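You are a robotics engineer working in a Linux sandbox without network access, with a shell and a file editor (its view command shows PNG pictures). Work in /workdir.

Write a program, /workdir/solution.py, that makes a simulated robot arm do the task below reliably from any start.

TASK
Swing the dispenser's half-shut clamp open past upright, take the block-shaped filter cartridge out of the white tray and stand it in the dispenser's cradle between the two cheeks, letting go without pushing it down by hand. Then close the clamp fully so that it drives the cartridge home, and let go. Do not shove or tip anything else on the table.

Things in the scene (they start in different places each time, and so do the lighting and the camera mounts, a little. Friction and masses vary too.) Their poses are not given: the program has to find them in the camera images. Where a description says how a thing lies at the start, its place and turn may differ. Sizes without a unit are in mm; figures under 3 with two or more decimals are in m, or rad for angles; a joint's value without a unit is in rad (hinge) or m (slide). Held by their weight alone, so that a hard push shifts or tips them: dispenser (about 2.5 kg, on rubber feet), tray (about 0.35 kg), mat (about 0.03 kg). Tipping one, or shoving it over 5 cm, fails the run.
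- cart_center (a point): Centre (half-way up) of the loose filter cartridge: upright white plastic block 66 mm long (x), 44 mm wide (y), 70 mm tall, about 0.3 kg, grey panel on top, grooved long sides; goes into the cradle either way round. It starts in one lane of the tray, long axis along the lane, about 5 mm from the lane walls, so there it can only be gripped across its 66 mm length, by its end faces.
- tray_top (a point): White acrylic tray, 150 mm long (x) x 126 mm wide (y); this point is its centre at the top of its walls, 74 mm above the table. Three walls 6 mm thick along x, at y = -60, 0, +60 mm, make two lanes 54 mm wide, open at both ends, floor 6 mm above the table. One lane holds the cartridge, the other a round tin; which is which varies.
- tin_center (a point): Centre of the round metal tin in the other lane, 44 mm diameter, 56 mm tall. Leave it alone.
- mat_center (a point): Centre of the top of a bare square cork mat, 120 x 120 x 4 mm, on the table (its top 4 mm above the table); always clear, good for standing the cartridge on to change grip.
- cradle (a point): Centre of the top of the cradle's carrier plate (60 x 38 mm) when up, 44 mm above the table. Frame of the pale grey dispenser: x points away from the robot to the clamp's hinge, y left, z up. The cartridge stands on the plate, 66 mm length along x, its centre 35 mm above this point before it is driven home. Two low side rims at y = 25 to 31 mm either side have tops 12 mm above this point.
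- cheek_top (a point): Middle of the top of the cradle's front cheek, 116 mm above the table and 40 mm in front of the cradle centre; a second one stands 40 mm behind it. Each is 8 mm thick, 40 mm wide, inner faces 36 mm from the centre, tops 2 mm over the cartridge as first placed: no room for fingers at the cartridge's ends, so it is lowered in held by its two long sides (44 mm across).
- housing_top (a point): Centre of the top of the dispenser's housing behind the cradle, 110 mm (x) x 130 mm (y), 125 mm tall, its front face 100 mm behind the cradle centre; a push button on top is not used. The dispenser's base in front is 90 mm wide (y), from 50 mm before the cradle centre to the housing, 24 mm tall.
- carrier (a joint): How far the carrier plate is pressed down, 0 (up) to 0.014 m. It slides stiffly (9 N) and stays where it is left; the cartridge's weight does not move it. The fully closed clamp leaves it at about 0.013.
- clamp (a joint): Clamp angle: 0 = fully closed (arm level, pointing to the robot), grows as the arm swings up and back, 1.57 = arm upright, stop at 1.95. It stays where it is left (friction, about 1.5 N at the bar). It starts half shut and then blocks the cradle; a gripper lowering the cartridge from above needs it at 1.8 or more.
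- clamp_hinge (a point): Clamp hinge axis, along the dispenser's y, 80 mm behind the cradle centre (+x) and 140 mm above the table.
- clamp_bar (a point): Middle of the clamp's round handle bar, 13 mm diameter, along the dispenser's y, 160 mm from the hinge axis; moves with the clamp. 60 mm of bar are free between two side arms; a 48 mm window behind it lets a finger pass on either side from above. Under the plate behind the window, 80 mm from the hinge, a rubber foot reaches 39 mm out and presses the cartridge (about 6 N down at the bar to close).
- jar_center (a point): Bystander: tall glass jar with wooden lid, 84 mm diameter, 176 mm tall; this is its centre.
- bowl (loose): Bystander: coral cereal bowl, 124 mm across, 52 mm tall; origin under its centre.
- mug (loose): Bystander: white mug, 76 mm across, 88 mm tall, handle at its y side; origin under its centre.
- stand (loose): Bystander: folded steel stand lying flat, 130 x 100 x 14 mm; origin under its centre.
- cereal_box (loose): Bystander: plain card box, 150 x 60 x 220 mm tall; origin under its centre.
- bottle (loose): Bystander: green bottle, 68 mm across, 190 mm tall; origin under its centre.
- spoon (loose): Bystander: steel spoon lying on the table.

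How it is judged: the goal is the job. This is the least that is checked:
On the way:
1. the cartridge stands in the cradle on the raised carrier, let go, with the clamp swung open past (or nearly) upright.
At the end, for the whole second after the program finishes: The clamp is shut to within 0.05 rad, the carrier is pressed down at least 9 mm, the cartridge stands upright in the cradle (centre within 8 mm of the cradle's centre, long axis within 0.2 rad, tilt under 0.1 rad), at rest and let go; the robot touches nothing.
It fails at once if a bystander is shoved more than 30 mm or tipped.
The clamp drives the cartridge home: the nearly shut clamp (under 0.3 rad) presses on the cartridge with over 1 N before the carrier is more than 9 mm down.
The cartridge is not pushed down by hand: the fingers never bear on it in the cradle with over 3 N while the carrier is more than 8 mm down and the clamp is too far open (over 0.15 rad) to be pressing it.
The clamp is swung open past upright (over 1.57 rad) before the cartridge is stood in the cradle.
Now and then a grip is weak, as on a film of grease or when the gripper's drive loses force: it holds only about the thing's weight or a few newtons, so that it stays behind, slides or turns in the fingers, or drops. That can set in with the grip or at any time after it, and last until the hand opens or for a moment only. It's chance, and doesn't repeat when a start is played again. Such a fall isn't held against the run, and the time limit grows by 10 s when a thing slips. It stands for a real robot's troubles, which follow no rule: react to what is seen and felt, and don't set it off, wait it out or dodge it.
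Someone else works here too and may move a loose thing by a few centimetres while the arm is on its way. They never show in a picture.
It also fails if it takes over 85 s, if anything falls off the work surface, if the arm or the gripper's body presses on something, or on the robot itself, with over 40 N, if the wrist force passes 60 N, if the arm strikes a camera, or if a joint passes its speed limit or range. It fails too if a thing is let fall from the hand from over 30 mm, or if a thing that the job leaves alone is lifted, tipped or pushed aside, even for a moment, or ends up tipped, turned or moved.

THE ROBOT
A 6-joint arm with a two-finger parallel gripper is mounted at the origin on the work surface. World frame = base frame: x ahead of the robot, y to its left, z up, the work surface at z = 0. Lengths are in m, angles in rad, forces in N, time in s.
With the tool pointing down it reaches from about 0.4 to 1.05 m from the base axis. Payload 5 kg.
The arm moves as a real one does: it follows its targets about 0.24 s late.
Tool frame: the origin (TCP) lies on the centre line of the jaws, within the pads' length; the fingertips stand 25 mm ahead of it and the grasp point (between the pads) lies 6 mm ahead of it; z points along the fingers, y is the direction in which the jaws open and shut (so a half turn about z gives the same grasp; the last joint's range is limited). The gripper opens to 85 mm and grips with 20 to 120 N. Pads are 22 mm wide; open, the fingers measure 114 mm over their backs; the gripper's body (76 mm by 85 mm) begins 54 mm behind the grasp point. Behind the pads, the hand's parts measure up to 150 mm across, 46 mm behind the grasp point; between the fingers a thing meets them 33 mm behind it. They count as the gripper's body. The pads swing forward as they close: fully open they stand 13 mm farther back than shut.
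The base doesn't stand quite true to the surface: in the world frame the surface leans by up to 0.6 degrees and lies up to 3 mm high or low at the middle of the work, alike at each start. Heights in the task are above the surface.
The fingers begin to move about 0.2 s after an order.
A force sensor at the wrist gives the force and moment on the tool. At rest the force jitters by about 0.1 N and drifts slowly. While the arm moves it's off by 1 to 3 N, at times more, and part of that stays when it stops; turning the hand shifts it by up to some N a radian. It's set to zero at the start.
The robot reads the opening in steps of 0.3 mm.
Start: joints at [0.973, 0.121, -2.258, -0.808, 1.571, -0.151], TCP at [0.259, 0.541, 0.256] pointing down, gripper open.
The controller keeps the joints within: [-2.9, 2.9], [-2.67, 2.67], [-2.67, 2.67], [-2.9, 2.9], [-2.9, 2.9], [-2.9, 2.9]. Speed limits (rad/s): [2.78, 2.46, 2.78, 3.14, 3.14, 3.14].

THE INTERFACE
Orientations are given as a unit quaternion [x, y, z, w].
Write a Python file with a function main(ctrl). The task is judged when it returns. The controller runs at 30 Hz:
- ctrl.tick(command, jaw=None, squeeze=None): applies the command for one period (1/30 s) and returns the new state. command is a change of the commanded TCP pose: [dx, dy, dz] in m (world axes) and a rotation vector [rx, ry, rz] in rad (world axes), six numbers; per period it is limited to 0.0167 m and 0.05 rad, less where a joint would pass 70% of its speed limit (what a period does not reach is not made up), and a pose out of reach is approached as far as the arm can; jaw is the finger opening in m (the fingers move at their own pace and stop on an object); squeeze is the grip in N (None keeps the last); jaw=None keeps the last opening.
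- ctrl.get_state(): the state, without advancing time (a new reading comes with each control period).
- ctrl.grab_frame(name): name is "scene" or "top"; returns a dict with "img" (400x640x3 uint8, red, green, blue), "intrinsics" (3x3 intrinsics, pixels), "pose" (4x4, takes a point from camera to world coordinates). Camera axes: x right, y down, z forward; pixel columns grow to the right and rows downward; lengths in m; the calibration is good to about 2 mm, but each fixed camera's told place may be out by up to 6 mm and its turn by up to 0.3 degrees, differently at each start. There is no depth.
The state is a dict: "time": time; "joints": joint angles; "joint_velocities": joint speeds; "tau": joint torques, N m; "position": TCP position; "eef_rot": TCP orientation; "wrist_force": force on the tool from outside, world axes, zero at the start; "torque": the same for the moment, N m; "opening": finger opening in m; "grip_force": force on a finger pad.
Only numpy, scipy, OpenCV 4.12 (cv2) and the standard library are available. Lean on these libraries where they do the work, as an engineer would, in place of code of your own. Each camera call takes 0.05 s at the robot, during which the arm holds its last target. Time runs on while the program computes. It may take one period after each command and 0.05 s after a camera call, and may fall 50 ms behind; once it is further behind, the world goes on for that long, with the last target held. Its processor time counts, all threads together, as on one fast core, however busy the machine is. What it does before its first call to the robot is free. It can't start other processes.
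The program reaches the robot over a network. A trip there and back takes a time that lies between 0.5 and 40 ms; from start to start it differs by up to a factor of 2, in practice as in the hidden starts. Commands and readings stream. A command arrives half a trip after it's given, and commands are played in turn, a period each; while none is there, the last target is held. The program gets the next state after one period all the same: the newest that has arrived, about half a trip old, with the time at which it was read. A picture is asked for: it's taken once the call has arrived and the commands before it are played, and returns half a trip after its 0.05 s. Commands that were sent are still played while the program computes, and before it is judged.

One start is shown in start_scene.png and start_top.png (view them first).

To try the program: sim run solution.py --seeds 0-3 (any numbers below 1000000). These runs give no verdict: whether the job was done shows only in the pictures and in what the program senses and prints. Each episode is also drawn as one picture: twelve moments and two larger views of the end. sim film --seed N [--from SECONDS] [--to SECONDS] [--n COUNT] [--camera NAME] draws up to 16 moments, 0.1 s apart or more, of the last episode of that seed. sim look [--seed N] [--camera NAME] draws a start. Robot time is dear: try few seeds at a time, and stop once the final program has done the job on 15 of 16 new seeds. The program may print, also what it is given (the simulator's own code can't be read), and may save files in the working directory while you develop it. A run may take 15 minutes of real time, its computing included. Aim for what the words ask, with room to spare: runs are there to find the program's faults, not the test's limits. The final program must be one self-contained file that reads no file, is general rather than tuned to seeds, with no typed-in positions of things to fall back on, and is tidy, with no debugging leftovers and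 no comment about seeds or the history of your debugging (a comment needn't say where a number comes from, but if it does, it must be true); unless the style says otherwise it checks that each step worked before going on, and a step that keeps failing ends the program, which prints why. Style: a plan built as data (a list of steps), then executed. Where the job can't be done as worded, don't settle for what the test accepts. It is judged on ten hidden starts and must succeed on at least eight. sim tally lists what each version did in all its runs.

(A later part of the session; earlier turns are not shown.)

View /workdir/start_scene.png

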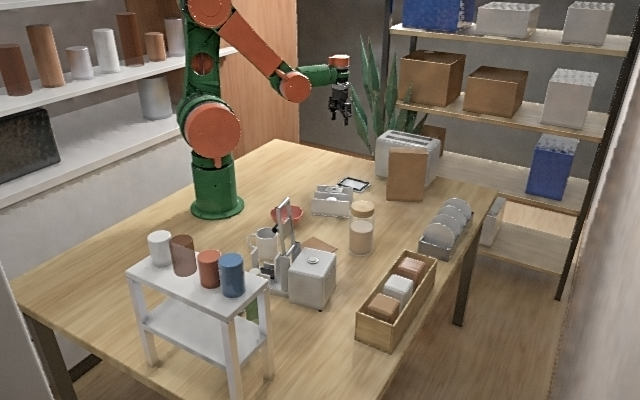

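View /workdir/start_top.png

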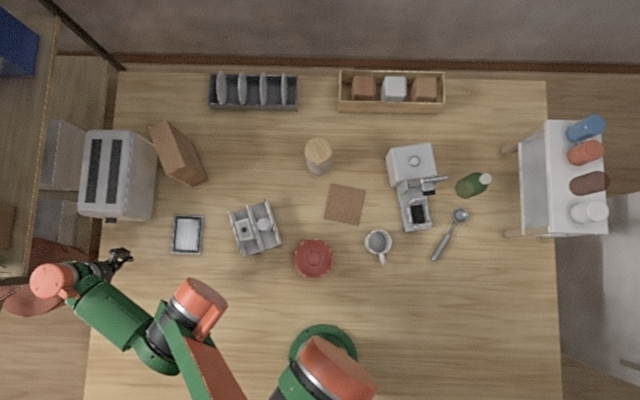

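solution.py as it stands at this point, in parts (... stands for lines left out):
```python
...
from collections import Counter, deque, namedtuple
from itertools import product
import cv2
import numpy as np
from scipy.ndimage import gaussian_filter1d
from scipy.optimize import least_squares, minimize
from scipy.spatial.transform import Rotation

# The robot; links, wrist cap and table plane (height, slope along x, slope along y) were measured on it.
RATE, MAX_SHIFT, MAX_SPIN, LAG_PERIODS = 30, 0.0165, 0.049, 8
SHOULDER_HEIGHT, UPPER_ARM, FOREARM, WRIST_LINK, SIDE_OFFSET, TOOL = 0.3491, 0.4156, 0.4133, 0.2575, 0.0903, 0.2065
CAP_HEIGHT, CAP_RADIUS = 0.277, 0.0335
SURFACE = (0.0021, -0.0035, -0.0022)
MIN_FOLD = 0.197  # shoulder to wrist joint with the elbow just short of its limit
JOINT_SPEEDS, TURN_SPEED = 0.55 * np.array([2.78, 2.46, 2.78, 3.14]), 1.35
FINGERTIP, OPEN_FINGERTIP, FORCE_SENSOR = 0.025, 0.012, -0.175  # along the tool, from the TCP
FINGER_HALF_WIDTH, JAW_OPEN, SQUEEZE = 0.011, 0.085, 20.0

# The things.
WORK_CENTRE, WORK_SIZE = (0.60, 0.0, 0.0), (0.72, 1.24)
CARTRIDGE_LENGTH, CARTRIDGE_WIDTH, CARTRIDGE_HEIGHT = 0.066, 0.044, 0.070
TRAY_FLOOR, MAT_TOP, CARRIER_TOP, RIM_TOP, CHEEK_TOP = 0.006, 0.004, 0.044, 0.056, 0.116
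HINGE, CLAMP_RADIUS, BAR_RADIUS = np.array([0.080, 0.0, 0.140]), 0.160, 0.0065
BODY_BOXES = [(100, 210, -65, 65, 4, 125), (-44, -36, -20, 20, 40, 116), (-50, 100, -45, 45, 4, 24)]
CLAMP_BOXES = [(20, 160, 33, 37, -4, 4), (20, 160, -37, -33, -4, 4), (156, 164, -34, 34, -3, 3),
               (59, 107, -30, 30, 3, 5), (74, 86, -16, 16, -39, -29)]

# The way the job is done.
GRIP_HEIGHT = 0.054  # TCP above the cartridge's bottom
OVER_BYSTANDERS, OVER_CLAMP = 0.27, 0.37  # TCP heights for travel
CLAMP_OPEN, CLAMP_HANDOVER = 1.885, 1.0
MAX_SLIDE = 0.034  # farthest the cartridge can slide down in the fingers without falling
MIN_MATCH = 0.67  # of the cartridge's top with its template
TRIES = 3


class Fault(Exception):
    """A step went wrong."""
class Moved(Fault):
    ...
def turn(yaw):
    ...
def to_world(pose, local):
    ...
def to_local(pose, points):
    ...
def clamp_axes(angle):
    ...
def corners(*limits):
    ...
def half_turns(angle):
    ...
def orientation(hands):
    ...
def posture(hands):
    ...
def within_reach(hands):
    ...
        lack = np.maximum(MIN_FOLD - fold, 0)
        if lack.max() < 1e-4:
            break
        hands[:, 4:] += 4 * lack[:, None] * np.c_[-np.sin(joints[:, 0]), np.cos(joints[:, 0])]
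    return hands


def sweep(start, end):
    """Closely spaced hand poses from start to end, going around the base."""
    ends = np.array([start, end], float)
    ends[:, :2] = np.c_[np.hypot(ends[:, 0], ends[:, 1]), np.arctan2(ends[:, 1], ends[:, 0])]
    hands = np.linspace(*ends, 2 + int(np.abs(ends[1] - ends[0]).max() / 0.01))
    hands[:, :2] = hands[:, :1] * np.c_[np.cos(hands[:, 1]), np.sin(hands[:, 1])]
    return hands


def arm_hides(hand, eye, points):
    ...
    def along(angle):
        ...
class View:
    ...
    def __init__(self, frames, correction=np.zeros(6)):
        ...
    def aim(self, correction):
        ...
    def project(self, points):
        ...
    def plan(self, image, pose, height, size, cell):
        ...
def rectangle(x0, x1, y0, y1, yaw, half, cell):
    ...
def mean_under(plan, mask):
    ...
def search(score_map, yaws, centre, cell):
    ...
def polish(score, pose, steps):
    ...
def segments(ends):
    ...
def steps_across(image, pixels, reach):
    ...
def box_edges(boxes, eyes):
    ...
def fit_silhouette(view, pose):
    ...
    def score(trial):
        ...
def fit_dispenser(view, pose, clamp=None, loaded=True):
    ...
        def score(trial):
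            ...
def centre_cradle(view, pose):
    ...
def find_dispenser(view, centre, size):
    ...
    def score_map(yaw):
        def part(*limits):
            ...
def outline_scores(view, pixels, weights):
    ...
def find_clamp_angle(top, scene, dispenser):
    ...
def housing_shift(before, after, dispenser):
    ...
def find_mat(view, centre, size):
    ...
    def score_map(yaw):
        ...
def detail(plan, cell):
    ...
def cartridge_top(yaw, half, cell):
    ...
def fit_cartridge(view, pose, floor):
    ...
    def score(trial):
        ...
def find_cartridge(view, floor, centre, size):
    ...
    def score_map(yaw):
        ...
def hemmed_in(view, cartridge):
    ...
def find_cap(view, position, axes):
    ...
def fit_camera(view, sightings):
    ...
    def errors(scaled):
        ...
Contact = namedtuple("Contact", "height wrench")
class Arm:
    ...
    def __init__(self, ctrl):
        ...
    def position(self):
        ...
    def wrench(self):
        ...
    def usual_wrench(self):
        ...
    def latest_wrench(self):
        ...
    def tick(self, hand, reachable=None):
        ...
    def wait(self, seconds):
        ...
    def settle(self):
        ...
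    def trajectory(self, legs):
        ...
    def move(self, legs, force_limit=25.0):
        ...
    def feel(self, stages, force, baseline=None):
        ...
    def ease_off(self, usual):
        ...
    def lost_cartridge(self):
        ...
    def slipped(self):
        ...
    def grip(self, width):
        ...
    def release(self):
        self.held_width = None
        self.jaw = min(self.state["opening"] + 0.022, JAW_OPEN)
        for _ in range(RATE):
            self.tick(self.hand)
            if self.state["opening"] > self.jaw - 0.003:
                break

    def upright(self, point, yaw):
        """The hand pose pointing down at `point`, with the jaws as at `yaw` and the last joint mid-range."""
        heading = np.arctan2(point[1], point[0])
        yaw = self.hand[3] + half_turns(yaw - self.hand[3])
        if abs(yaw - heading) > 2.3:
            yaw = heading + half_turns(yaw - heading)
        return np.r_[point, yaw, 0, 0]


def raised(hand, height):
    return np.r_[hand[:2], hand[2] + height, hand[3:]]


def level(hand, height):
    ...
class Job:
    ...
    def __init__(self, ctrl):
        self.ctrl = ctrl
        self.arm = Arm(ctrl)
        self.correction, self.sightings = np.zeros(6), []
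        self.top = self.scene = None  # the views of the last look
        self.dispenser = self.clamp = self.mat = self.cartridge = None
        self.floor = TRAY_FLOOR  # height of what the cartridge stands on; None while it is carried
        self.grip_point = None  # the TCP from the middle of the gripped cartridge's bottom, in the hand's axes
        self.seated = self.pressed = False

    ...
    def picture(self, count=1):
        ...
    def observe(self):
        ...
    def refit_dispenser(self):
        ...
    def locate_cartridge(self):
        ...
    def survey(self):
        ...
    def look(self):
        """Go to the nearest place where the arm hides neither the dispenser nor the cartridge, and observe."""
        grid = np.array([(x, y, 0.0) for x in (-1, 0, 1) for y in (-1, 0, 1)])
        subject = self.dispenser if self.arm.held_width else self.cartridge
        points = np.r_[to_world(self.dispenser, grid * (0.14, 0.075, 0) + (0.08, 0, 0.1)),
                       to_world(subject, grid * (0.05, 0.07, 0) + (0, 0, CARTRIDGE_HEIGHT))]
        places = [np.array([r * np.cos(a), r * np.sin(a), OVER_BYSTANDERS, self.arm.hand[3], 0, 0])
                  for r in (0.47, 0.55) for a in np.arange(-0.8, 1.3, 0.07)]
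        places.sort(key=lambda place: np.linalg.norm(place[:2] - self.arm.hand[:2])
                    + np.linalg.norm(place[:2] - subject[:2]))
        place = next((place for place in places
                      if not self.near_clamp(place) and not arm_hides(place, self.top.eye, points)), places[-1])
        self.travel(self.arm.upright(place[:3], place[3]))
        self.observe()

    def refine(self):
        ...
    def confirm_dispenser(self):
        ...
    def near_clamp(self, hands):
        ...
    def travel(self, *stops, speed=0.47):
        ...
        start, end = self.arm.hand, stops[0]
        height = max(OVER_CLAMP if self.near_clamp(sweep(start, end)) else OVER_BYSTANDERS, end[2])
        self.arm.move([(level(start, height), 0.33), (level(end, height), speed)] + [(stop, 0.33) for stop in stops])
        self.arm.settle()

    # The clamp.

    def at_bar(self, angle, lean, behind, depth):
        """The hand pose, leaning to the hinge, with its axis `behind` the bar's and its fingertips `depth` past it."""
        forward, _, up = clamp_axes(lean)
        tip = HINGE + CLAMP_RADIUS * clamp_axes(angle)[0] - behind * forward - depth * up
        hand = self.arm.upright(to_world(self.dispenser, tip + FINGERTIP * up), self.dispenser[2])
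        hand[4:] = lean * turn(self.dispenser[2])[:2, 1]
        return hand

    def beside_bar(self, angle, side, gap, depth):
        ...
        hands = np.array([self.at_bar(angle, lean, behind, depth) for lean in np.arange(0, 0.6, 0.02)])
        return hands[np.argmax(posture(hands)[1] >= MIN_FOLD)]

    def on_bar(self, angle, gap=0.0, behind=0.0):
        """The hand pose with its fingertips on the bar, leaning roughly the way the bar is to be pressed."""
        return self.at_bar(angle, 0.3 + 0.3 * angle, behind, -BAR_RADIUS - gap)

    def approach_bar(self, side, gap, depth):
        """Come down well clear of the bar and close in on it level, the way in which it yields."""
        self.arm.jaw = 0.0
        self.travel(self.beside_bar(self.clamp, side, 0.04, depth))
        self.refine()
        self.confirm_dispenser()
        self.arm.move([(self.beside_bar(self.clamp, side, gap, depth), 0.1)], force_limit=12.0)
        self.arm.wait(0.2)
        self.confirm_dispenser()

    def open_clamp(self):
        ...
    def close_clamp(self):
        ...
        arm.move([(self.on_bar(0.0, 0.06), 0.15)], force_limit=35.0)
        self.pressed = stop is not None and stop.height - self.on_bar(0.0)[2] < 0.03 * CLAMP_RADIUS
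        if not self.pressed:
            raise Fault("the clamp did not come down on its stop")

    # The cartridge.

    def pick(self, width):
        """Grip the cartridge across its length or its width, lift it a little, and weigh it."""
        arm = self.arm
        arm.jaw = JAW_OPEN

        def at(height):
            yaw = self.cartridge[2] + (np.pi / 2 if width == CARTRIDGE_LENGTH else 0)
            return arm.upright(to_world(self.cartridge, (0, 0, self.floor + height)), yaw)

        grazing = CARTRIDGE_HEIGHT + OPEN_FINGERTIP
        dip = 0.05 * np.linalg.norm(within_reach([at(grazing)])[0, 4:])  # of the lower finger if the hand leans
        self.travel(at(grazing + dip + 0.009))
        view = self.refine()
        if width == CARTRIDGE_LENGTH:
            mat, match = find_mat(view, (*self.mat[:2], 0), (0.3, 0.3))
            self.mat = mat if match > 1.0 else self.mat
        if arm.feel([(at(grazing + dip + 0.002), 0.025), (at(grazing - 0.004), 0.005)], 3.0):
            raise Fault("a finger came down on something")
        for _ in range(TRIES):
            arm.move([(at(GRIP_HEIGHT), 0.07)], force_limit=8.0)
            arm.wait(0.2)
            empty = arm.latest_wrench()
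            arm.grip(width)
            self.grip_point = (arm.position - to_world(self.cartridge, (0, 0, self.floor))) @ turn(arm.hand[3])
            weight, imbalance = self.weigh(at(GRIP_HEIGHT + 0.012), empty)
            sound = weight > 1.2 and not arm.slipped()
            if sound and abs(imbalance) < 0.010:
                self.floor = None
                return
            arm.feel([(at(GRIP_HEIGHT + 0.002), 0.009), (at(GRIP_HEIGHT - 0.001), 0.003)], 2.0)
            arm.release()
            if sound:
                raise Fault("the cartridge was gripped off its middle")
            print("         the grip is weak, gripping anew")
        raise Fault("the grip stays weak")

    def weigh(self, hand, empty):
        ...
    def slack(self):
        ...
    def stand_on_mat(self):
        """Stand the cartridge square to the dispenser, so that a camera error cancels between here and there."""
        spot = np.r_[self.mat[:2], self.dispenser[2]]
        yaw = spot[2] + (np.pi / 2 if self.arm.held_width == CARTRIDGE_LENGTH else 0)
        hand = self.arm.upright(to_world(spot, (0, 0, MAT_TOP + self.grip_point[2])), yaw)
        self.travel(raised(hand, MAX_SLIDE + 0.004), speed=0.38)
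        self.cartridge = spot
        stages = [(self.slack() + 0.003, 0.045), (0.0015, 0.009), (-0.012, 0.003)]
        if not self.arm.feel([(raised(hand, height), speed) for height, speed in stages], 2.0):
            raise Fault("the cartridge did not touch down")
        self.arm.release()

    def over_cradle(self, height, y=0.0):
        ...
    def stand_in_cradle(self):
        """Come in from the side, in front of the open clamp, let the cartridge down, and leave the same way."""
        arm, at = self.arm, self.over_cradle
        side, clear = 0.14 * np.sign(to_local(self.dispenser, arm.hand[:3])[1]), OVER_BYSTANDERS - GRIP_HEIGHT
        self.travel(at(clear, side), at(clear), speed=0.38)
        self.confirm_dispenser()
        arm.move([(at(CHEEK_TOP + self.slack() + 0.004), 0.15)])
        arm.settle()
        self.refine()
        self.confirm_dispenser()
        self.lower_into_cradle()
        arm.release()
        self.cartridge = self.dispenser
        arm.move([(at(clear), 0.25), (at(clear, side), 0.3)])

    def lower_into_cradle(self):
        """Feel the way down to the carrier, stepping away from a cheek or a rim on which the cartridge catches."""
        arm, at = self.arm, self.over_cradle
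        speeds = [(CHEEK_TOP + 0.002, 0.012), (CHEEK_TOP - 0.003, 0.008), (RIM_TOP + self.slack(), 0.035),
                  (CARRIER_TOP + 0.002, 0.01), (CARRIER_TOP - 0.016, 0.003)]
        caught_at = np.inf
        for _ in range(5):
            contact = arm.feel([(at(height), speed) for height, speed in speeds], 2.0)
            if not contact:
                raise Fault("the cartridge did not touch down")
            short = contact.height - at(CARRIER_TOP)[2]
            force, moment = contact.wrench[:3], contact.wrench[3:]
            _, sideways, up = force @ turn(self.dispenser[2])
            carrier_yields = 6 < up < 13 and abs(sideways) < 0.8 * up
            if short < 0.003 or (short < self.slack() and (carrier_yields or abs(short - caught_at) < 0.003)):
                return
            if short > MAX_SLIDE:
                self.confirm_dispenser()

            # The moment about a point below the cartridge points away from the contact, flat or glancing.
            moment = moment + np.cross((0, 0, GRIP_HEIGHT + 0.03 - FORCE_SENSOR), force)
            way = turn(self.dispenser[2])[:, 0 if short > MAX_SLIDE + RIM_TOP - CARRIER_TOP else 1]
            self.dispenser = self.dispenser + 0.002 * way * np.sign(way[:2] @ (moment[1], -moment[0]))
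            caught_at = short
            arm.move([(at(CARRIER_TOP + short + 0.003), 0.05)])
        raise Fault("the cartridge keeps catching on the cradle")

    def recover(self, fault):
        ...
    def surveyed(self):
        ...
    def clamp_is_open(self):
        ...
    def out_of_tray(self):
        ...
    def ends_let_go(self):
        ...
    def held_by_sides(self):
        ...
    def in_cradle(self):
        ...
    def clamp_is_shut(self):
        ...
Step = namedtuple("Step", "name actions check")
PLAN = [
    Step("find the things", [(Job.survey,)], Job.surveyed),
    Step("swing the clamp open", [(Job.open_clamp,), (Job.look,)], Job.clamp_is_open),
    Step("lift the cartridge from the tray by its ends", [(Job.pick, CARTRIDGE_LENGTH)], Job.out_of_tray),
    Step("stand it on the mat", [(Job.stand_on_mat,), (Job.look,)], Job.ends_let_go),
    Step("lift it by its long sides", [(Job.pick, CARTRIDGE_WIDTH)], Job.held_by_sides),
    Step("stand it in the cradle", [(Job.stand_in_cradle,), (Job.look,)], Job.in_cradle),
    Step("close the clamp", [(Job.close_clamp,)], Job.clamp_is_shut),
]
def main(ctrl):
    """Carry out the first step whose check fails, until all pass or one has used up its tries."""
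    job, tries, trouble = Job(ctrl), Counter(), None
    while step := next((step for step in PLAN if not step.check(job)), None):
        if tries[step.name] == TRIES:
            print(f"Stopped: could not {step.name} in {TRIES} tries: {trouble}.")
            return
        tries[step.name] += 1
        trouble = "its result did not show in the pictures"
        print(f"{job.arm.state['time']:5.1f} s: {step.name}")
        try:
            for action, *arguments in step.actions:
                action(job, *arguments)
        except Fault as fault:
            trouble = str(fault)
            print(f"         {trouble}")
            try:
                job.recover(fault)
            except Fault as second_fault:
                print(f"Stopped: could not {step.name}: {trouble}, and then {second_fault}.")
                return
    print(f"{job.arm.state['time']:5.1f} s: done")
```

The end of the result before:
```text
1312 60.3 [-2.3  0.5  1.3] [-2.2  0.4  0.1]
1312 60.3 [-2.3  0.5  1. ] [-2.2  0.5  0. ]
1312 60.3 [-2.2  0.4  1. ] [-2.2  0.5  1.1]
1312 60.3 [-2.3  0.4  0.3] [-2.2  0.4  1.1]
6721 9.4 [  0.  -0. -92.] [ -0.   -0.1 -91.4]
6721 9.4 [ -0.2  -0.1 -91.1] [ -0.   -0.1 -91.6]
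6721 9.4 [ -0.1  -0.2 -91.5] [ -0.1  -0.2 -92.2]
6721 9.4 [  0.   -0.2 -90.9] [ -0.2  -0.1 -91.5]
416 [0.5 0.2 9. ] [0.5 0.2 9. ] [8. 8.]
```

```bash
cd /workdir && python3 - <<'E'
s=open('solution.py').read()
def rep(a,b):
    global s
    assert s.count(a)==1,a
    s=s.replace(a,b)
rep('''def sweep(start, end):''','''def first_reachable(hands):
    hands = np.array(hands)
    return hands[np.argmax(posture(hands)[1] >= MIN_FOLD)]


def sweep(start, end):''')
rep('''    def upright(self, point, yaw):
        """The hand pose pointing down at `point`, with the jaws as at `yaw` and the last joint mid-range."""
        heading = np.arctan2(point[1], point[0])
        yaw = self.hand[3] + half_turns(yaw - self.hand[3])
        if abs(yaw - heading) > 2.3:
            yaw = heading + half_turns(yaw - heading)
        return np.r_[point, yaw, 0, 0]
''','''    def pose_at(self, point, yaw, tilt=0.0):
        """The hand pose at `point` with the jaws as at `yaw`, tilted about their axis, the last joint mid-range."""
        heading = np.arctan2(point[1], point[0])
        yaw = self.hand[3] + half_turns(yaw - self.hand[3])
        if abs(yaw - heading) > 2.3:
            yaw = heading + half_turns(yaw - heading)
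        return np.array([*point, yaw, -tilt * np.sin(yaw), tilt * np.cos(yaw)])
''')
s=s.replace('arm.upright(','arm.pose_at(')
a=s.index('    def at_bar');b=s.index('    def approach_bar')
s=s[:a]+'''    def at_bar(self, angle, least_lean, behind, depth):
        """The hand pose, leaning to the hinge, with its axis `behind` the bar's and its fingertips `depth` past it."""
        bar, hands = HINGE + CLAMP_RADIUS * clamp_axes(angle)[0], []
        for lean in least_lean + np.arange(0, 0.6, 0.02):
            forward, _, up = clamp_axes(lean)
            point = to_world(self.dispenser, bar - behind * forward + (FINGERTIP - depth) * up)
            hands.append([*self.arm.pose_at(point, self.dispenser[2])[:4], *lean * turn(self.dispenser[2])[:2, 1]])
        return first_reachable(hands)

    def beside_bar(self, angle, side, gap, depth):
        """The hand pose with the fingers' side before (-1) or behind (+1) the bar, leaning only for reach."""
        return self.at_bar(angle, 0.0, side * (FINGER_HALF_WIDTH + BAR_RADIUS + gap), depth)

    def on_bar(self, angle, gap=0.0, behind=0.0):
        """The hand pose with its fingertips on the bar, leaning roughly the way the bar is to be pressed."""
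        return self.at_bar(angle, 0.3 + 0.3 * angle, behind, -BAR_RADIUS - gap)

'''+s[b:]
rep('''    def pick(self, width):
        """Grip the cartridge across its length or its width, lift it a little, and weigh it."""
        arm = self.arm
        arm.jaw = JAW_OPEN

        def at(height):
            yaw = self.cartridge[2] + (np.pi / 2 if width == CARTRIDGE_LENGTH else 0)
            return arm.pose_at(to_world(self.cartridge, (0, 0, self.floor + height)), yaw)
''','''    def cradle_tilt(self):
        """The tilt that the hand needs to reach all the way into the cradle; zero unless that is near the base."""
        point = to_world(self.dispenser, (0, 0, CHEEK_TOP + 0.014))
        hand = first_reachable([self.arm.pose_at(point, self.dispenser[2], tilt) for tilt in np.arange(0, 0.3, 0.005)])
        return np.linalg.norm(hand[4:])

    def pick(self, width):
        """Grip the cartridge across its length or its width, lift it a little, and weigh it."""
        arm, hover = self.arm, GRIP_HEIGHT + 0.012
        arm.jaw = JAW_OPEN
        quarter_turn, tilt = (np.pi / 2, 0.0) if width == CARTRIDGE_LENGTH else (0.0, self.cradle_tilt())

        def at(height):
            point = to_world(self.cartridge, (0, 0, self.floor + hover))
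            return raised(within_reach([arm.pose_at(point, self.cartridge[2] + quarter_turn, tilt)])[0], height - hover)
''')
rep('''        dip = 0.05 * np.linalg.norm(within_reach([at(grazing)])[0, 4:])  # of the lower finger if the hand leans
''','''        dip = 0.05 * np.linalg.norm(within_reach([at(grazing)])[0, 4:])  # of the lowest fingertip if the hand leans
''')
rep('''            weight, imbalance = self.weigh(at(GRIP_HEIGHT + 0.012), empty)
            sound = weight > 1.2 and not arm.slipped()
            if sound and abs(imbalance) < 0.010:
''','''            self.grip_tilt = arm.hand[4:] @ turn(arm.hand[3])[:2, 1]
            weight, imbalance = self.weigh(at(hover), empty)
            sound = weight > 1.2 and not arm.slipped()
            # An imbalance that comes back after a fresh look stems from the sensor, not from the grip.
            if sound and min(abs(imbalance), abs(imbalance - self.rejected_imbalance)) < 0.010:
''')
rep('''            if sound:
                raise''','''            if sound:
                self.rejected_imbalance = imbalance
                raise''')
rep('''        self.seated = self.pressed = False
''','''        self.grip_tilt = 0.0  # of the hand when the gripped cartridge is upright
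        self.rejected_imbalance = 0.0
        self.seated = self.pressed = False
''')
rep('''        spot = np.r_[self.mat[:2], self.dispenser[2]]
''','''        radius = np.hypot(*self.mat[:2])
        outward = np.clip(UPRIGHT_REACH - radius, 0, MAT_LEEWAY)
        spot = np.r_[self.mat[:2] * (1 + outward / radius), self.dispenser[2]]
''')
rep('''(0, 0, MAT_TOP + self.grip_point[2])), yaw)''','''(0, 0, MAT_TOP + self.grip_point[2])), yaw, self.grip_tilt)''')
rep('''        hand = self.arm.pose_at(to_world(self.dispenser, (0, y, height + self.grip_point[2])), self.dispenser[2])
        hand[:3] += self.grip_point[0] * turn(hand[3])[:, 0]
''','''        extra_tilt = max(self.cradle_tilt() - self.grip_tilt, 0.0)
        point = to_world(self.dispenser, (0.025 * extra_tilt, y, height + self.grip_point[2]))
        hand = self.arm.pose_at(point, self.dispenser[2], self.grip_tilt + extra_tilt)
        hand[:3] += self.grip_point[0] * turn(hand[3])[:, 0]
''')
rep('''        arm, at = self.arm, self.over_cradle
        side, clear''','''        arm, at = self.arm, self.over_cradle
        if self.cradle_tilt() > self.grip_tilt + 0.05:
            raise Fault("the cradle is out of reach with this grip")
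        side, clear''')
rep('''        speeds = [(CHEEK_TOP + 0.002, 0.012), (CHEEK_TOP - 0.003, 0.008), (RIM_TOP + self.slack(), 0.035),
                  (CARRIER_TOP + 0.002, 0.01), (CARRIER_TOP - 0.016, 0.003)]
        caught_at = np.inf
        for _ in range(5):
            contact = arm.feel([(at(height), speed) for height, speed in speeds], 2.0)
''','''        caught_at, slack = np.inf, self.slack()
        for _ in range(5):
            past_snag = np.clip(CARRIER_TOP + caught_at - 0.008, CARRIER_TOP + 0.002, CHEEK_TOP - 0.003)
            stages = [(CHEEK_TOP + 0.002, 0.012), (past_snag, 0.008), (min(RIM_TOP + slack, past_snag), 0.035),
                      (CARRIER_TOP + 0.002, 0.01), (CARRIER_TOP - 0.016, 0.003)]
            contact = arm.feel([(at(height), speed) for height, speed in stages], 2.0)
''')
rep('''MIN_FOLD = 0.197  # shoulder to wrist joint with the elbow just short of its limit
''','''MIN_FOLD = 0.197  # shoulder to wrist joint with the elbow just short of its limit
UPRIGHT_REACH = 0.465  # nearer the base than this, the hand has to lean
''')
rep('''MAX_SLIDE = 0.034''','''MAT_LEEWAY = 0.035  # how far from the mat's centre the cartridge may be stood
MAX_SLIDE = 0.034''')
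rep('''    job, tries, trouble = Job(ctrl), Counter(), None
''','''    job, tries, troubles = Job(ctrl), Counter(), {}
''')
rep('''tries: {trouble}.")''','''tries: {troubles[step.name]}.")''')
rep('''        trouble = "its result did not''','''        troubles[step.name] = "its result did not''')
rep('''            trouble = str(fault)
            print(f"         {trouble}")''','''            troubles[step.name] = fault
            print(f"         {fault}")''')
rep('''{step.name}: {trouble}, and then''','''{step.name}: {fault}, and then''')
open('solution.py','w').write(s)
E
awk 'length>120{print FILENAME": "FNR}' solution.py
python3 - <<'E'
import solution as S,numpy as np,time
np.set_printoptions(precision=3,suppress=True)
class C:
    def get_state(s): return dict(position=[.5,0,.3],eef_rot=[1,0,0,0],wrist_force=[0]*3,torque=[0]*3)
j=S.Job(C())
for d in [(.453,-.142,-.08),(.428,-.135,-.086),(.415,-.13,.2),(.40,-.17,.2),(.43,.19,-.1),(.385,-.2,.24)]:
    j.dispenser=np.array(d);t=time.process_time()
    print(d,'%.3f'%np.hypot(*d[:2]),j.cradle_tilt(),[round(np.linalg.norm(j.on_bar(a)[4:]),2) for a in (1,.6,.3,0)],[round(np.linalg.norm(j.beside_bar(a,1,0,.015)[4:]),2) for a in (1.8,1.4,1)],time.process_time()-t)
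E
cat solution.py rec.py > dev.py; sim run dev.py --seeds 102,105,106,107
```

```text
(0.453, -0.142, -0.08) 0.475 0.0 [np.float64(0.6), np.float64(0.48), np.float64(0.39), np.float64(0.3)] [np.float64(0.0), np.float64(0.0), np.float64(0.0)] 0.0071237930000001
(0.428, -0.135, -0.086) 0.449 0.07 [np.float64(0.6), np.float64(0.48), np.float64(0.39), np.float64(0.3)] [np.float64(0.0), np.float64(0.0), np.float64(0.0)] 0.0065099719999999195
(0.415, -0.13, 0.2) 0.435 0.145 [np.float64(0.6), np.float64(0.48), np.float64(0.39), np.float64(0.36)] [np.float64(0.0), np.float64(0.0), np.float64(0.0)] 0.006443442999999993
(0.4, -0.17, 0.2) 0.435 0.155 [np.float64(0.6), np.float64(0.48), np.float64(0.39), np.float64(0.38)] [np.float64(0.0), np.float64(0.0), np.float64(0.0)] 0.006356022000000072
(0.43, 0.19, -0.1) 0.470 0.0 [np.float64(0.6), np.float64(0.48), np.float64(0.39), np.float64(0.3)] [np.float64(0.0), np.float64(0.0), np.float64(0.0)] 0.006188341999999958
(0.385, -0.2, 0.24) 0.434 0.17500000000000002 [np.float64(0.6), np.float64(0.48), np.float64(0.39), np.float64(0.4)] [np.float64(0.0), np.float64(0.0), np.float64(0.0)] 0.006586643000000114
seed 102: ran (58.55 s, 1.32 s of it while the program computed)
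  peaks (forces smoothed over 0.04 s; joint_speed as a share of its limit): {'wrist_N': 16.19, 'joint_speed': 0.54}; upsets: ['dispenser was moved 26 mm at 17.8 s']
  printed:
    data/r1799225249192_12254.pkl
      0.0 s: find the things
        0.0 disp [ 0.459  -0.1389 -0.0873] clamp 1.18 cart [ 0.5123  0.2668 -0.1408] 0.006 n 0
      0.0 s: swing the clamp open
        8.8 disp [ 0.4534 -0.1418 -0.0814] clamp 1.87 cart [0.5066 0.2629 3.002 ] 0.006 n 2
      8.8 s: lift the cartridge from the tray by its ends
        grip [ 0.6 -0.8 55.7] w 3.0 imb 0.3 False
     15.8 s: stand it on the mat
        feel 12.0 [-3.15  0.05 11.49  0.06  0.58  0.  ] at 21.6
        24.0 disp [ 0.4277 -0.1349 -0.0858] clamp 1.85 cart [ 0.4528  0.0468 -0.0731] 0.004 n 4
     24.0 s: lift it by its long sides
        grip [ 0.6  0.3 55.1] w 2.8 imb 0.2 False
     31.9 s: stand it in the cradle
        feel 16.3 [-4.12  2.66  8.78  0.6   0.92 -0.04] at 41.3
        44.6 disp [ 0.4284 -0.1349 -0.0877] clamp 1.85 cart [ 0.4288 -0.1353 -0.0809] 0.044 n 7
     44.6 s: close the clamp
        feel 2.8 [-4.81  2.26 16.24  0.57  1.88 -0.12] at 56.5
     57.2 s: done
seed 105: ran (64.58 s, 1.43 s of it while the program computed)
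  peaks (forces smoothed over 0.04 s; joint_speed as a share of its limit): {'wrist_N': 14.64, 'joint_speed': 0.57}; upsets: ['dispenser was moved 29 mm at 35.0 s']
  printed:
    data/r1799225249300_12258.pkl
      0.0 s: find the things
        0.0 disp [ 0.4141 -0.2824  0.0045] clamp 1.14 cart [0.6314 0.2091 0.2695] 0.006 n 1
      0.0 s: swing the clamp open
        9.4 disp [ 0.4176 -0.2864 -0.0024] clamp 1.88 cart [0.6338 0.2072 0.2741] 0.006 n 3
      9.4 s: lift the cartridge from the tray by its ends
        grip [-0.2  0.8 55.6] w 2.8 imb 3.4 False
     16.2 s: stand it on the mat
        feel 12.0 [-3.1   1.1  10.51  0.16  0.58 -0.01] at 22.2
        24.6 disp [ 0.4179 -0.286   0.0037] clamp 1.88 cart [ 0.4629 -0.0656 -0.0277] 0.004 n 5
     24.6 s: lift it by its long sides
        grip [ 0.6  0.3 55.1] w 2.9 imb 3.0 False
     31.8 s: stand it in the cradle
             the dispenser has been moved
        38.2 disp [ 0.4404 -0.2669  0.0046] clamp 1.88 cart [ 0.4631 -0.0654 -0.0304] None n 8
     38.2 s: stand it in the cradle
        feel 16.3 [-3.84  4.03  8.56  0.92  0.82 -0.01] at 47.3
        50.5 disp [ 0.4394 -0.2684  0.0083] clamp 1.85 cart [ 0.4399 -0.2682  0.0098] 0.044 n 10
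     50.5 s: close the clamp
        feel 2.8 [-5.75  2.26 15.24  0.31  1.93 -0.1 ] at 62.5
     63.3 s: done
seed 106: ran (62.52 s, 1.31 s of it while the program computed)
  peaks (forces smoothed over 0.04 s; joint_speed as a share of its limit): {'wrist_N': 20.42, 'joint_speed': 0.56}
  printed:
    data/r1799225249176_12259.pkl
      0.0 s: find the things
        0.0 disp [0.4682 0.2056 0.0006] clamp 0.94 cart [ 0.5658 -0.3455 -0.0132] 0.006 n 1
      0.0 s: swing the clamp open
        8.8 disp [0.4715 0.2078 0.0047] clamp 1.86 cart [ 0.5691 -0.3452 -0.0053] 0.006 n 3
      8.8 s: lift the cartridge from the tray by its ends
        grip [ 0.  -0.7 55.6] w 1.8 imb 1.0 True
        feel 14.4 [ 1.65 -0.57  5.58 -0.09 -0.22  0.  ] at 16.1
             the grip is weak, gripping anew
        grip [ 0.2 -0.2 54.7] w 2.8 imb -1.3 False
     18.4 s: stand it on the mat
        SLIPPED
        feel 14.5 [-7.77  0.04 24.47  0.3   2.28  0.03] at 26.2
        28.6 disp [0.4716 0.207  0.0071] clamp 1.83 cart [0.4669 0.0117 0.0092] 0.004 n 5
     28.6 s: lift it by its long sides
        grip [ 0.6  0.3 55.1] w 2.7 imb -3.0 False
     35.8 s: stand it in the cradle
        feel 16.3 [-5.29 -1.3   8.76 -0.34  1.07  0.01] at 45.2
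        48.4 disp [ 0.4699  0.2069 -0.0078] clamp 1.86 cart [0.4728 0.2071 0.0039] 0.044 n 8
     48.4 s: close the clamp
        feel 2.8 [-8.46 -1.33 15.55 -0.23  2.44  0.08] at 60.4
     61.2 s: done
seed 107: ran (59.53 s, 1.29 s of it while the program computed)
  peaks (forces smoothed over 0.04 s; joint_speed as a share of its limit): {'wrist_N': 16.09, 'joint_speed': 0.61}
  printed:
    data/r1799225249229_12257.pkl
      0.0 s: find the things
        0.0 disp [ 0.4421 -0.2486  0.1228] clamp 0.85 cart [0.6385 0.3256 0.4792] 0.006 n 1
      0.0 s: swing the clamp open
        10.2 disp [ 0.4454 -0.2505  0.1139] clamp 1.87 cart [0.6409 0.325  0.4871] 0.006 n 3
     10.2 s: lift the cartridge from the tray by its ends
        grip [-0.1  0.8 55.5] w 2.7 imb -6.2 False
     17.0 s: stand it on the mat
        feel 12.0 [-2.22  0.62  7.38  0.11  0.33 -0.  ] at 23.2
        25.5 disp [ 0.4459 -0.2504  0.1173] clamp 1.87 cart [ 0.5306 -0.0774  0.1085] 0.004 n 5
     25.5 s: lift it by its long sides
        grip [ 0.6  0.2 55.2] w 2.7 imb -4.5 False
     32.6 s: stand it in the cradle
        feel 16.3 [-3.82  3.58  8.91  0.8   0.76 -0.01] at 42.2
        45.4 disp [ 0.4447 -0.2507  0.1078] clamp 1.92 cart [ 0.4455 -0.251   0.1112] 0.044 n 8
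     45.4 s: close the clamp
        feel 2.8 [-6.11  4.69 14.46  0.78  2.12 -0.31] at 57.4
     58.2 s: done
seed 102 drawn, picture: /workdir/pics/film_62_102.png
seed 105 drawn, picture: /workdir/pics/film_62_105.png
seed 106 drawn, picture: /workdir/pics/film_62_106.png
seed 107 drawn, picture: /workdir/pics/film_62_107.png
4 run
```

```bash
cd /workdir && sim run solution.py --seeds 200-207
```

```text
seed 200: ran (57.94 s, 1.08 s of it while the program computed)
  peaks (forces smoothed over 0.04 s; joint_speed as a share of its limit): {'wrist_N': 17.01, 'joint_speed': 0.56}
  printed:
      0.0 s: find the things
      0.0 s: swing the clamp open
      8.7 s: lift the cartridge from the tray by its ends
     15.7 s: stand it on the mat
     23.8 s: lift it by its long sides
     31.1 s: stand it in the cradle
     43.7 s: close the clamp
     56.6 s: done
seed 201: ran (60.42 s, 1.11 s of it while the program computed)
  peaks (forces smoothed over 0.04 s; joint_speed as a share of its limit): {'wrist_N': 15.14, 'joint_speed': 0.56}
  printed:
      0.0 s: find the things
      0.0 s: swing the clamp open
     10.5 s: lift the cartridge from the tray by its ends
     17.5 s: stand it on the mat
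     26.4 s: lift it by its long sides
     33.6 s: stand it in the cradle
     46.3 s: close the clamp
     59.1 s: done
seed 202: ran (58.85 s, 1.12 s of it while the program computed)
  peaks (forces smoothed over 0.04 s; joint_speed as a share of its limit): {'wrist_N': 15.63, 'joint_speed': 0.57}
  printed:
      0.0 s: find the things
      0.0 s: swing the clamp open
     10.3 s: lift the cartridge from the tray by its ends
     16.9 s: stand it on the mat
     25.0 s: lift it by its long sides
     32.1 s: stand it in the cradle
     44.9 s: close the clamp
     57.5 s: done
seed 203: ran (67.22 s, 1.23 s of it while the program computed)
  peaks (forces smoothed over 0.04 s; joint_speed as a share of its limit): {'wrist_N': 16.09, 'joint_speed': 0.56}; upsets: ['dispenser was moved 23 mm at 36.0 s']
  printed:
      0.0 s: find the things
      0.0 s: swing the clamp open
      9.9 s: lift the cartridge from the tray by its ends
     16.7 s: stand it on the mat
     25.3 s: lift it by its long sides
     32.5 s: stand it in the cradle
             the dispenser has been moved
     38.7 s: stand it in the cradle
     53.0 s: close the clamp
     65.9 s: done
seed 204: ran (57.33 s, 1.09 s of it while the program computed)
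  peaks (forces smoothed over 0.04 s; joint_speed as a share of its limit): {'wrist_N': 15.85, 'joint_speed': 0.51}
  printed:
      0.0 s: find the things
      0.0 s: swing the clamp open
      8.8 s: lift the cartridge from the tray by its ends
     15.6 s: stand it on the mat
     23.6 s: lift it by its long sides
     30.7 s: stand it in the cradle
     43.0 s: close the clamp
     56.0 s: done
seed 205: ran (66.68 s, 1.27 s of it while the program computed)
  peaks (forces smoothed over 0.04 s; joint_speed as a share of its limit): {'wrist_N': 15.32, 'joint_speed': 0.63}; upsets: ['dispenser was moved 21 mm at 34.3 s']
  printed:
      0.0 s: find the things
      0.0 s: swing the clamp open
      9.1 s: lift the cartridge from the tray by its ends
     15.8 s: stand it on the mat
     24.0 s: lift it by its long sides
     31.1 s: stand it in the cradle
             the dispenser has been moved
     37.3 s: stand it in the cradle
     52.6 s: close the clamp
     65.4 s: done
seed 206: ran (62.54 s, 1.2 s of it while the program computed)
  peaks (forces smoothed over 0.04 s; joint_speed as a share of its limit): {'wrist_N': 16.12, 'joint_speed': 0.54}; upsets: ['dispenser was moved 22 mm at 33.8 s']
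  printed:
      0.0 s: find the things
      0.0 s: swing the clamp open
      8.8 s: lift the cartridge from the tray by its ends
     15.1 s: stand it on the mat
     23.4 s: lift it by its long sides
     30.5 s: stand it in the cradle
             the dispenser has been moved
     36.6 s: stand it in the cradle
     48.7 s: close the clamp
     61.2 s: done
seed 207: ran (63.57 s, 1.34 s of it while the program computed)
  peaks (forces smoothed over 0.04 s; joint_speed as a share of its limit): {'wrist_N': 16.42, 'joint_speed': 0.56}; upsets: ['dispenser was moved 16 mm at 3.6 s']
  printed:
      0.0 s: find the things
      0.0 s: swing the clamp open
             the dispenser has been moved
      6.3 s: swing the clamp open
     15.0 s: lift the cartridge from the tray by its ends
     21.7 s: stand it on the mat
     29.7 s: lift it by its long sides
     36.9 s: stand it in the cradle
     49.5 s: close the clamp
     62.3 s: done
seed 200 drawn, picture: /workdir/pics/film_70_200.png
seed 201 drawn, picture: /workdir/pics/film_70_201.png
seed 202 drawn, picture: /workdir/pics/film_70_202.png
seed 203 drawn, picture: /workdir/pics/film_70_203.png
seed 204 drawn, picture: /workdir/pics/film_70_204.png
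seed 205 drawn, picture: /workdir/pics/film_70_205.png
seed 206 drawn, picture: /workdir/pics/film_70_206.png
seed 207 drawn, picture: /workdir/pics/film_70_207.png
8 run
```

```bash
cd /workdir && sim run solution.py --seeds 208-215
```

```text
seed 208: ran (57.92 s, 1.07 s of it while the program computed)
  peaks (forces smoothed over 0.04 s; joint_speed as a share of its limit): {'wrist_N': 14.34, 'joint_speed': 0.56}
  printed:
      0.0 s: find the things
      0.0 s: swing the clamp open
      9.0 s: lift the cartridge from the tray by its ends
     15.7 s: stand it on the mat
     24.1 s: lift it by its long sides
     31.2 s: stand it in the cradle
     44.0 s: close the clamp
     56.6 s: done
seed 209: ran (58.52 s, 1.08 s of it while the program computed)
  peaks (forces smoothed over 0.04 s; joint_speed as a share of its limit): {'wrist_N': 14.99, 'joint_speed': 0.56}
  printed:
      0.0 s: find the things
      0.0 s: swing the clamp open
      9.2 s: lift the cartridge from the tray by its ends
     16.1 s: stand it on the mat
     24.8 s: lift it by its long sides
     31.9 s: stand it in the cradle
     44.3 s: close the clamp
     57.2 s: done
seed 210: ran (68.31 s, 1.18 s of it while the program computed)
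  peaks (forces smoothed over 0.04 s; joint_speed as a share of its limit): {'wrist_N': 17.05, 'joint_speed': 0.55}; upsets: ['dispenser was moved 23 mm at 34.7 s']
  printed:
      0.0 s: find the things
      0.0 s: swing the clamp open
      9.0 s: lift the cartridge from the tray by its ends
     15.9 s: stand it on the mat
     24.4 s: lift it by its long sides
     31.5 s: stand it in the cradle
             the dispenser has been moved
     37.3 s: stand it in the cradle
     54.0 s: close the clamp
     67.0 s: done
seed 211: ran (66.62 s, 1.2 s of it while the program computed)
  peaks (forces smoothed over 0.04 s; joint_speed as a share of its limit): {'wrist_N': 17.41, 'joint_speed': 0.56}; upsets: ['dispenser was moved 22 mm at 35.5 s']
  printed:
      0.0 s: find the things
      0.0 s: swing the clamp open
     10.1 s: lift the cartridge from the tray by its ends
     17.0 s: stand it on the mat
     25.1 s: lift it by its long sides
     32.2 s: stand it in the cradle
             the dispenser has been moved
     38.4 s: stand it in the cradle
     52.5 s: close the clamp
     65.3 s: done
seed 212: ran (57.15 s, 1.08 s of it while the program computed)
  peaks (forces smoothed over 0.04 s; joint_speed as a share of its limit): {'wrist_N': 15.52, 'joint_speed': 0.52}
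  printed:
      0.0 s: find the things
      0.0 s: swing the clamp open
      7.8 s: lift the cartridge from the tray by its ends
     14.6 s: stand it on the mat
     22.8 s: lift it by its long sides
     29.9 s: stand it in the cradle
     42.9 s: close the clamp
     55.9 s: done
seed 213: ran (60.09 s, 1.12 s of it while the program computed)
  peaks (forces smoothed over 0.04 s; joint_speed as a share of its limit): {'wrist_N': 16.17, 'joint_speed': 0.56}
  printed:
      0.0 s: find the things
      0.0 s: swing the clamp open
      9.1 s: lift the cartridge from the tray by its ends
             the grip is weak, gripping anew
     18.4 s: stand it on the mat
     26.5 s: lift it by its long sides
     33.6 s: stand it in the cradle
     46.2 s: close the clamp
     58.8 s: done
seed 214: ran (64.65 s, 1.19 s of it while the program computed)
  peaks (forces smoothed over 0.04 s; joint_speed as a share of its limit): {'wrist_N': 16.22, 'joint_speed': 0.56}; upsets: ['dispenser was moved 24 mm at 4.9 s']
  printed:
      0.0 s: find the things
      0.0 s: swing the clamp open
             the dispenser has been moved
      7.3 s: swing the clamp open
     15.8 s: lift the cartridge from the tray by its ends
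     22.1 s: stand it on the mat
     30.2 s: lift it by its long sides
     37.3 s: stand it in the cradle
     50.8 s: close the clamp
     63.4 s: done
seed 215: ran (67.87 s, 1.26 s of it while the program computed)
  peaks (forces smoothed over 0.04 s; joint_speed as a share of its limit): {'wrist_N': 15.39, 'joint_speed': 0.53}; upsets: ['dispenser was moved 25 mm at 4.1 s']
  printed:
      0.0 s: find the things
      0.0 s: swing the clamp open
             the dispenser has been moved
      6.7 s: swing the clamp open
     15.2 s: lift the cartridge from the tray by its ends
     22.0 s: stand it on the mat
     30.4 s: lift it by its long sides
     37.4 s: stand it in the cradle
     54.1 s: close the clamp
     66.6 s: done
seed 208 drawn, picture: /workdir/pics/film_78_208.png
seed 209 drawn, picture: /workdir/pics/film_78_209.png
seed 210 drawn, picture: /workdir/pics/film_78_210.png
seed 211 drawn, picture: /workdir/pics/film_78_211.png
seed 212 drawn, picture: /workdir/pics/film_78_212.png
seed 213 drawn, picture: /workdir/pics/film_78_213.png
seed 214 drawn, picture: /workdir/pics/film_78_214.png
seed 215 drawn, picture: /workdir/pics/film_78_215.png
8 run
```

```bash
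cd /workdir && python3 - <<'E'
import cv2,glob,numpy as np
for name,seeds in (('a',range(200,208)),('b',range(208,216))):
    T=[]
    for s in seeds:
        im=cv2.imread(glob.glob(f'pics/film_7?_{s}.png')[0]);c=cv2.resize(im[830:1050,790:1020],None,fx=2,fy=2,interpolation=cv2.INTER_CUBIC)
        cv2.putText(c,str(s),(5,25),0,.8,(0,255,255),2);T.append(c)
    cv2.imwrite(name+'.png',np.vstack([np.hstack(T[:4]),np.hstack(T[4:])]))
E
sim tally | tail -6; sim film --seed 215 --from 40 --to 68 --n 16 --camera scene
```

View /workdir/a.png

View /workdir/b.png

```text
version 9, dev.py: 4 runs, on seeds 10-13; peak wrist force 61 N, highest fall 0 mm, largest shift of a thing to be left alone 0 mm
version 10, dev.py: 8 runs, on seeds 11,14-20; peak wrist force 26 N, highest fall 0 mm, largest shift of a thing to be left alone 0 mm
version 11, solution.py: 8 runs, on seeds 100-107; peak wrist force 46 N, highest fall 2 mm, largest shift of a thing to be left alone 2 mm
version 12, dev.py: 4 runs, on seeds 102,105-107; peak wrist force 44 N, highest fall 9 mm, largest shift of a thing to be left alone 0 mm
version 13, dev.py: 4 runs, on seeds 102,105-107; peak wrist force 20 N, highest fall 0 mm, largest shift of a thing to be left alone 0 mm
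version 14, solution.py as it stands: 16 runs, on seeds 200-215; peak wrist force 17 N, highest fall 0 mm, largest shift of a thing to be left alone 0 mm
picture: /workdir/pics/part_2_215.png
```

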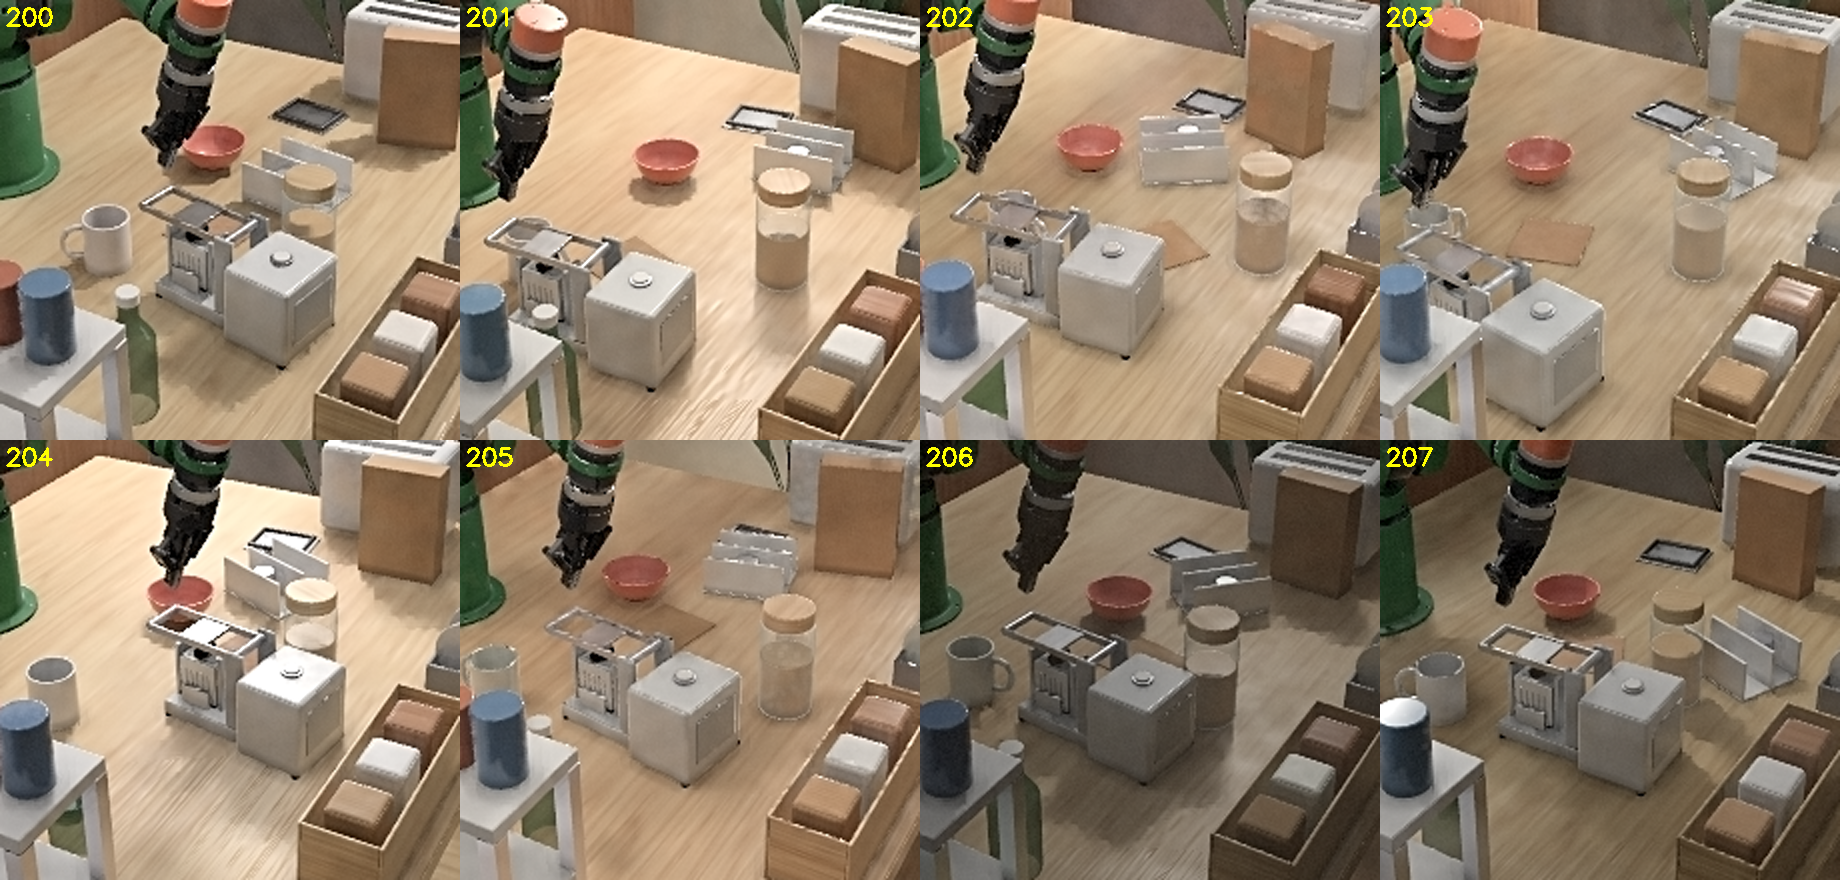

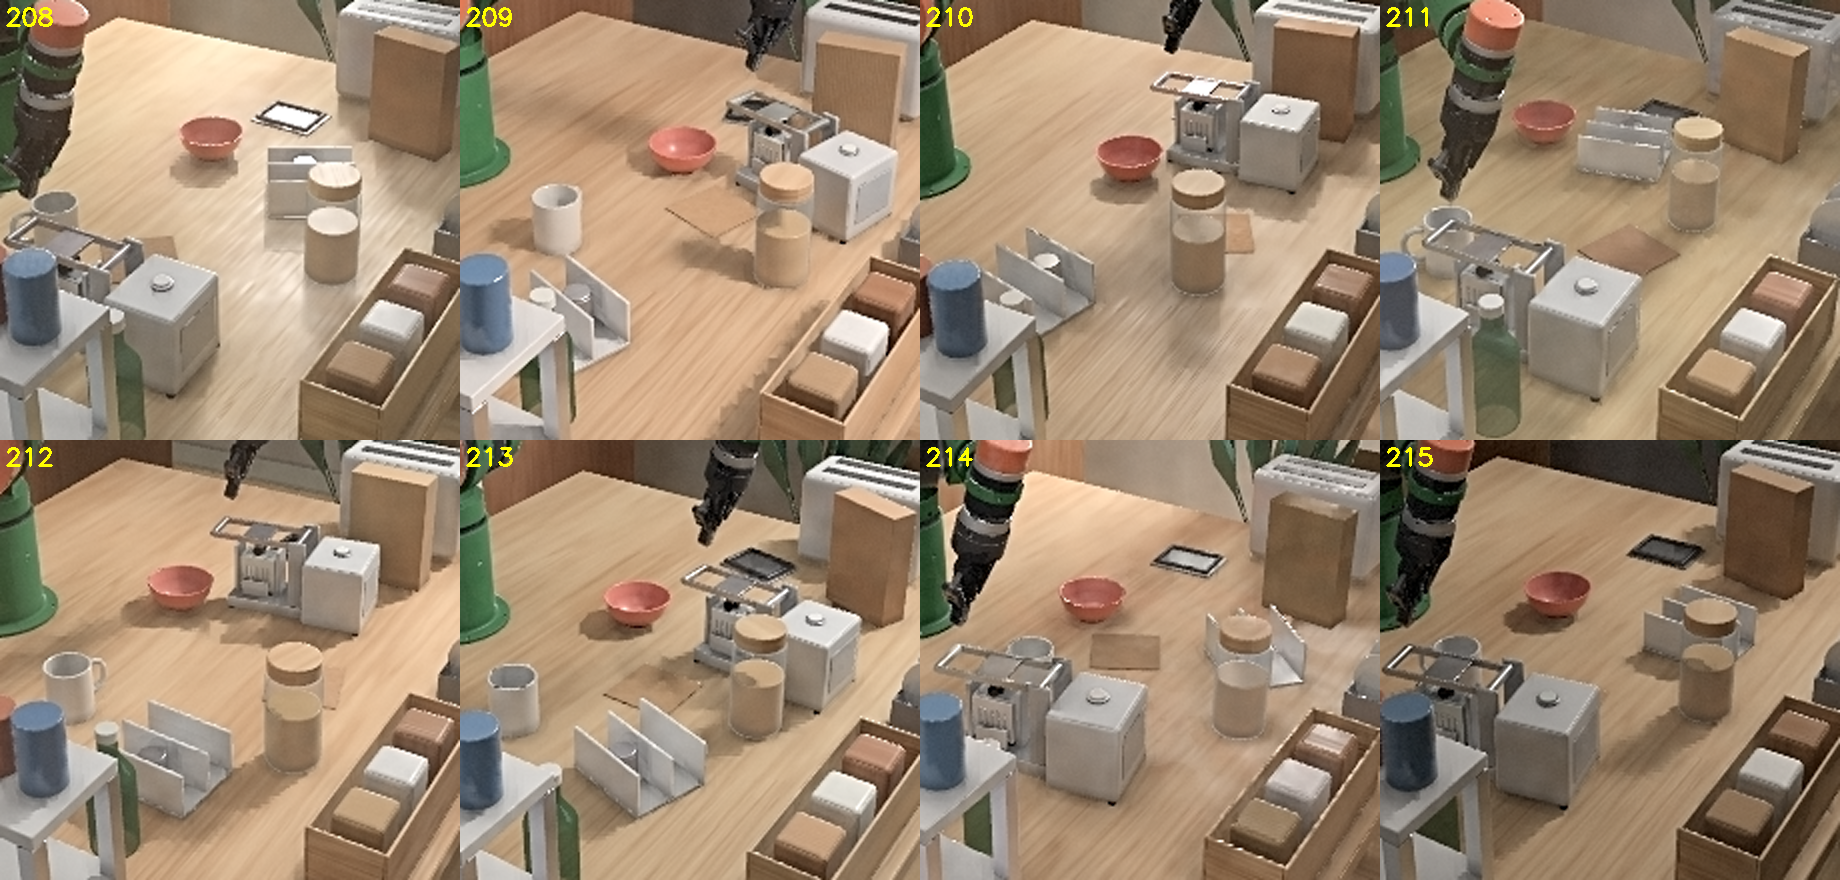

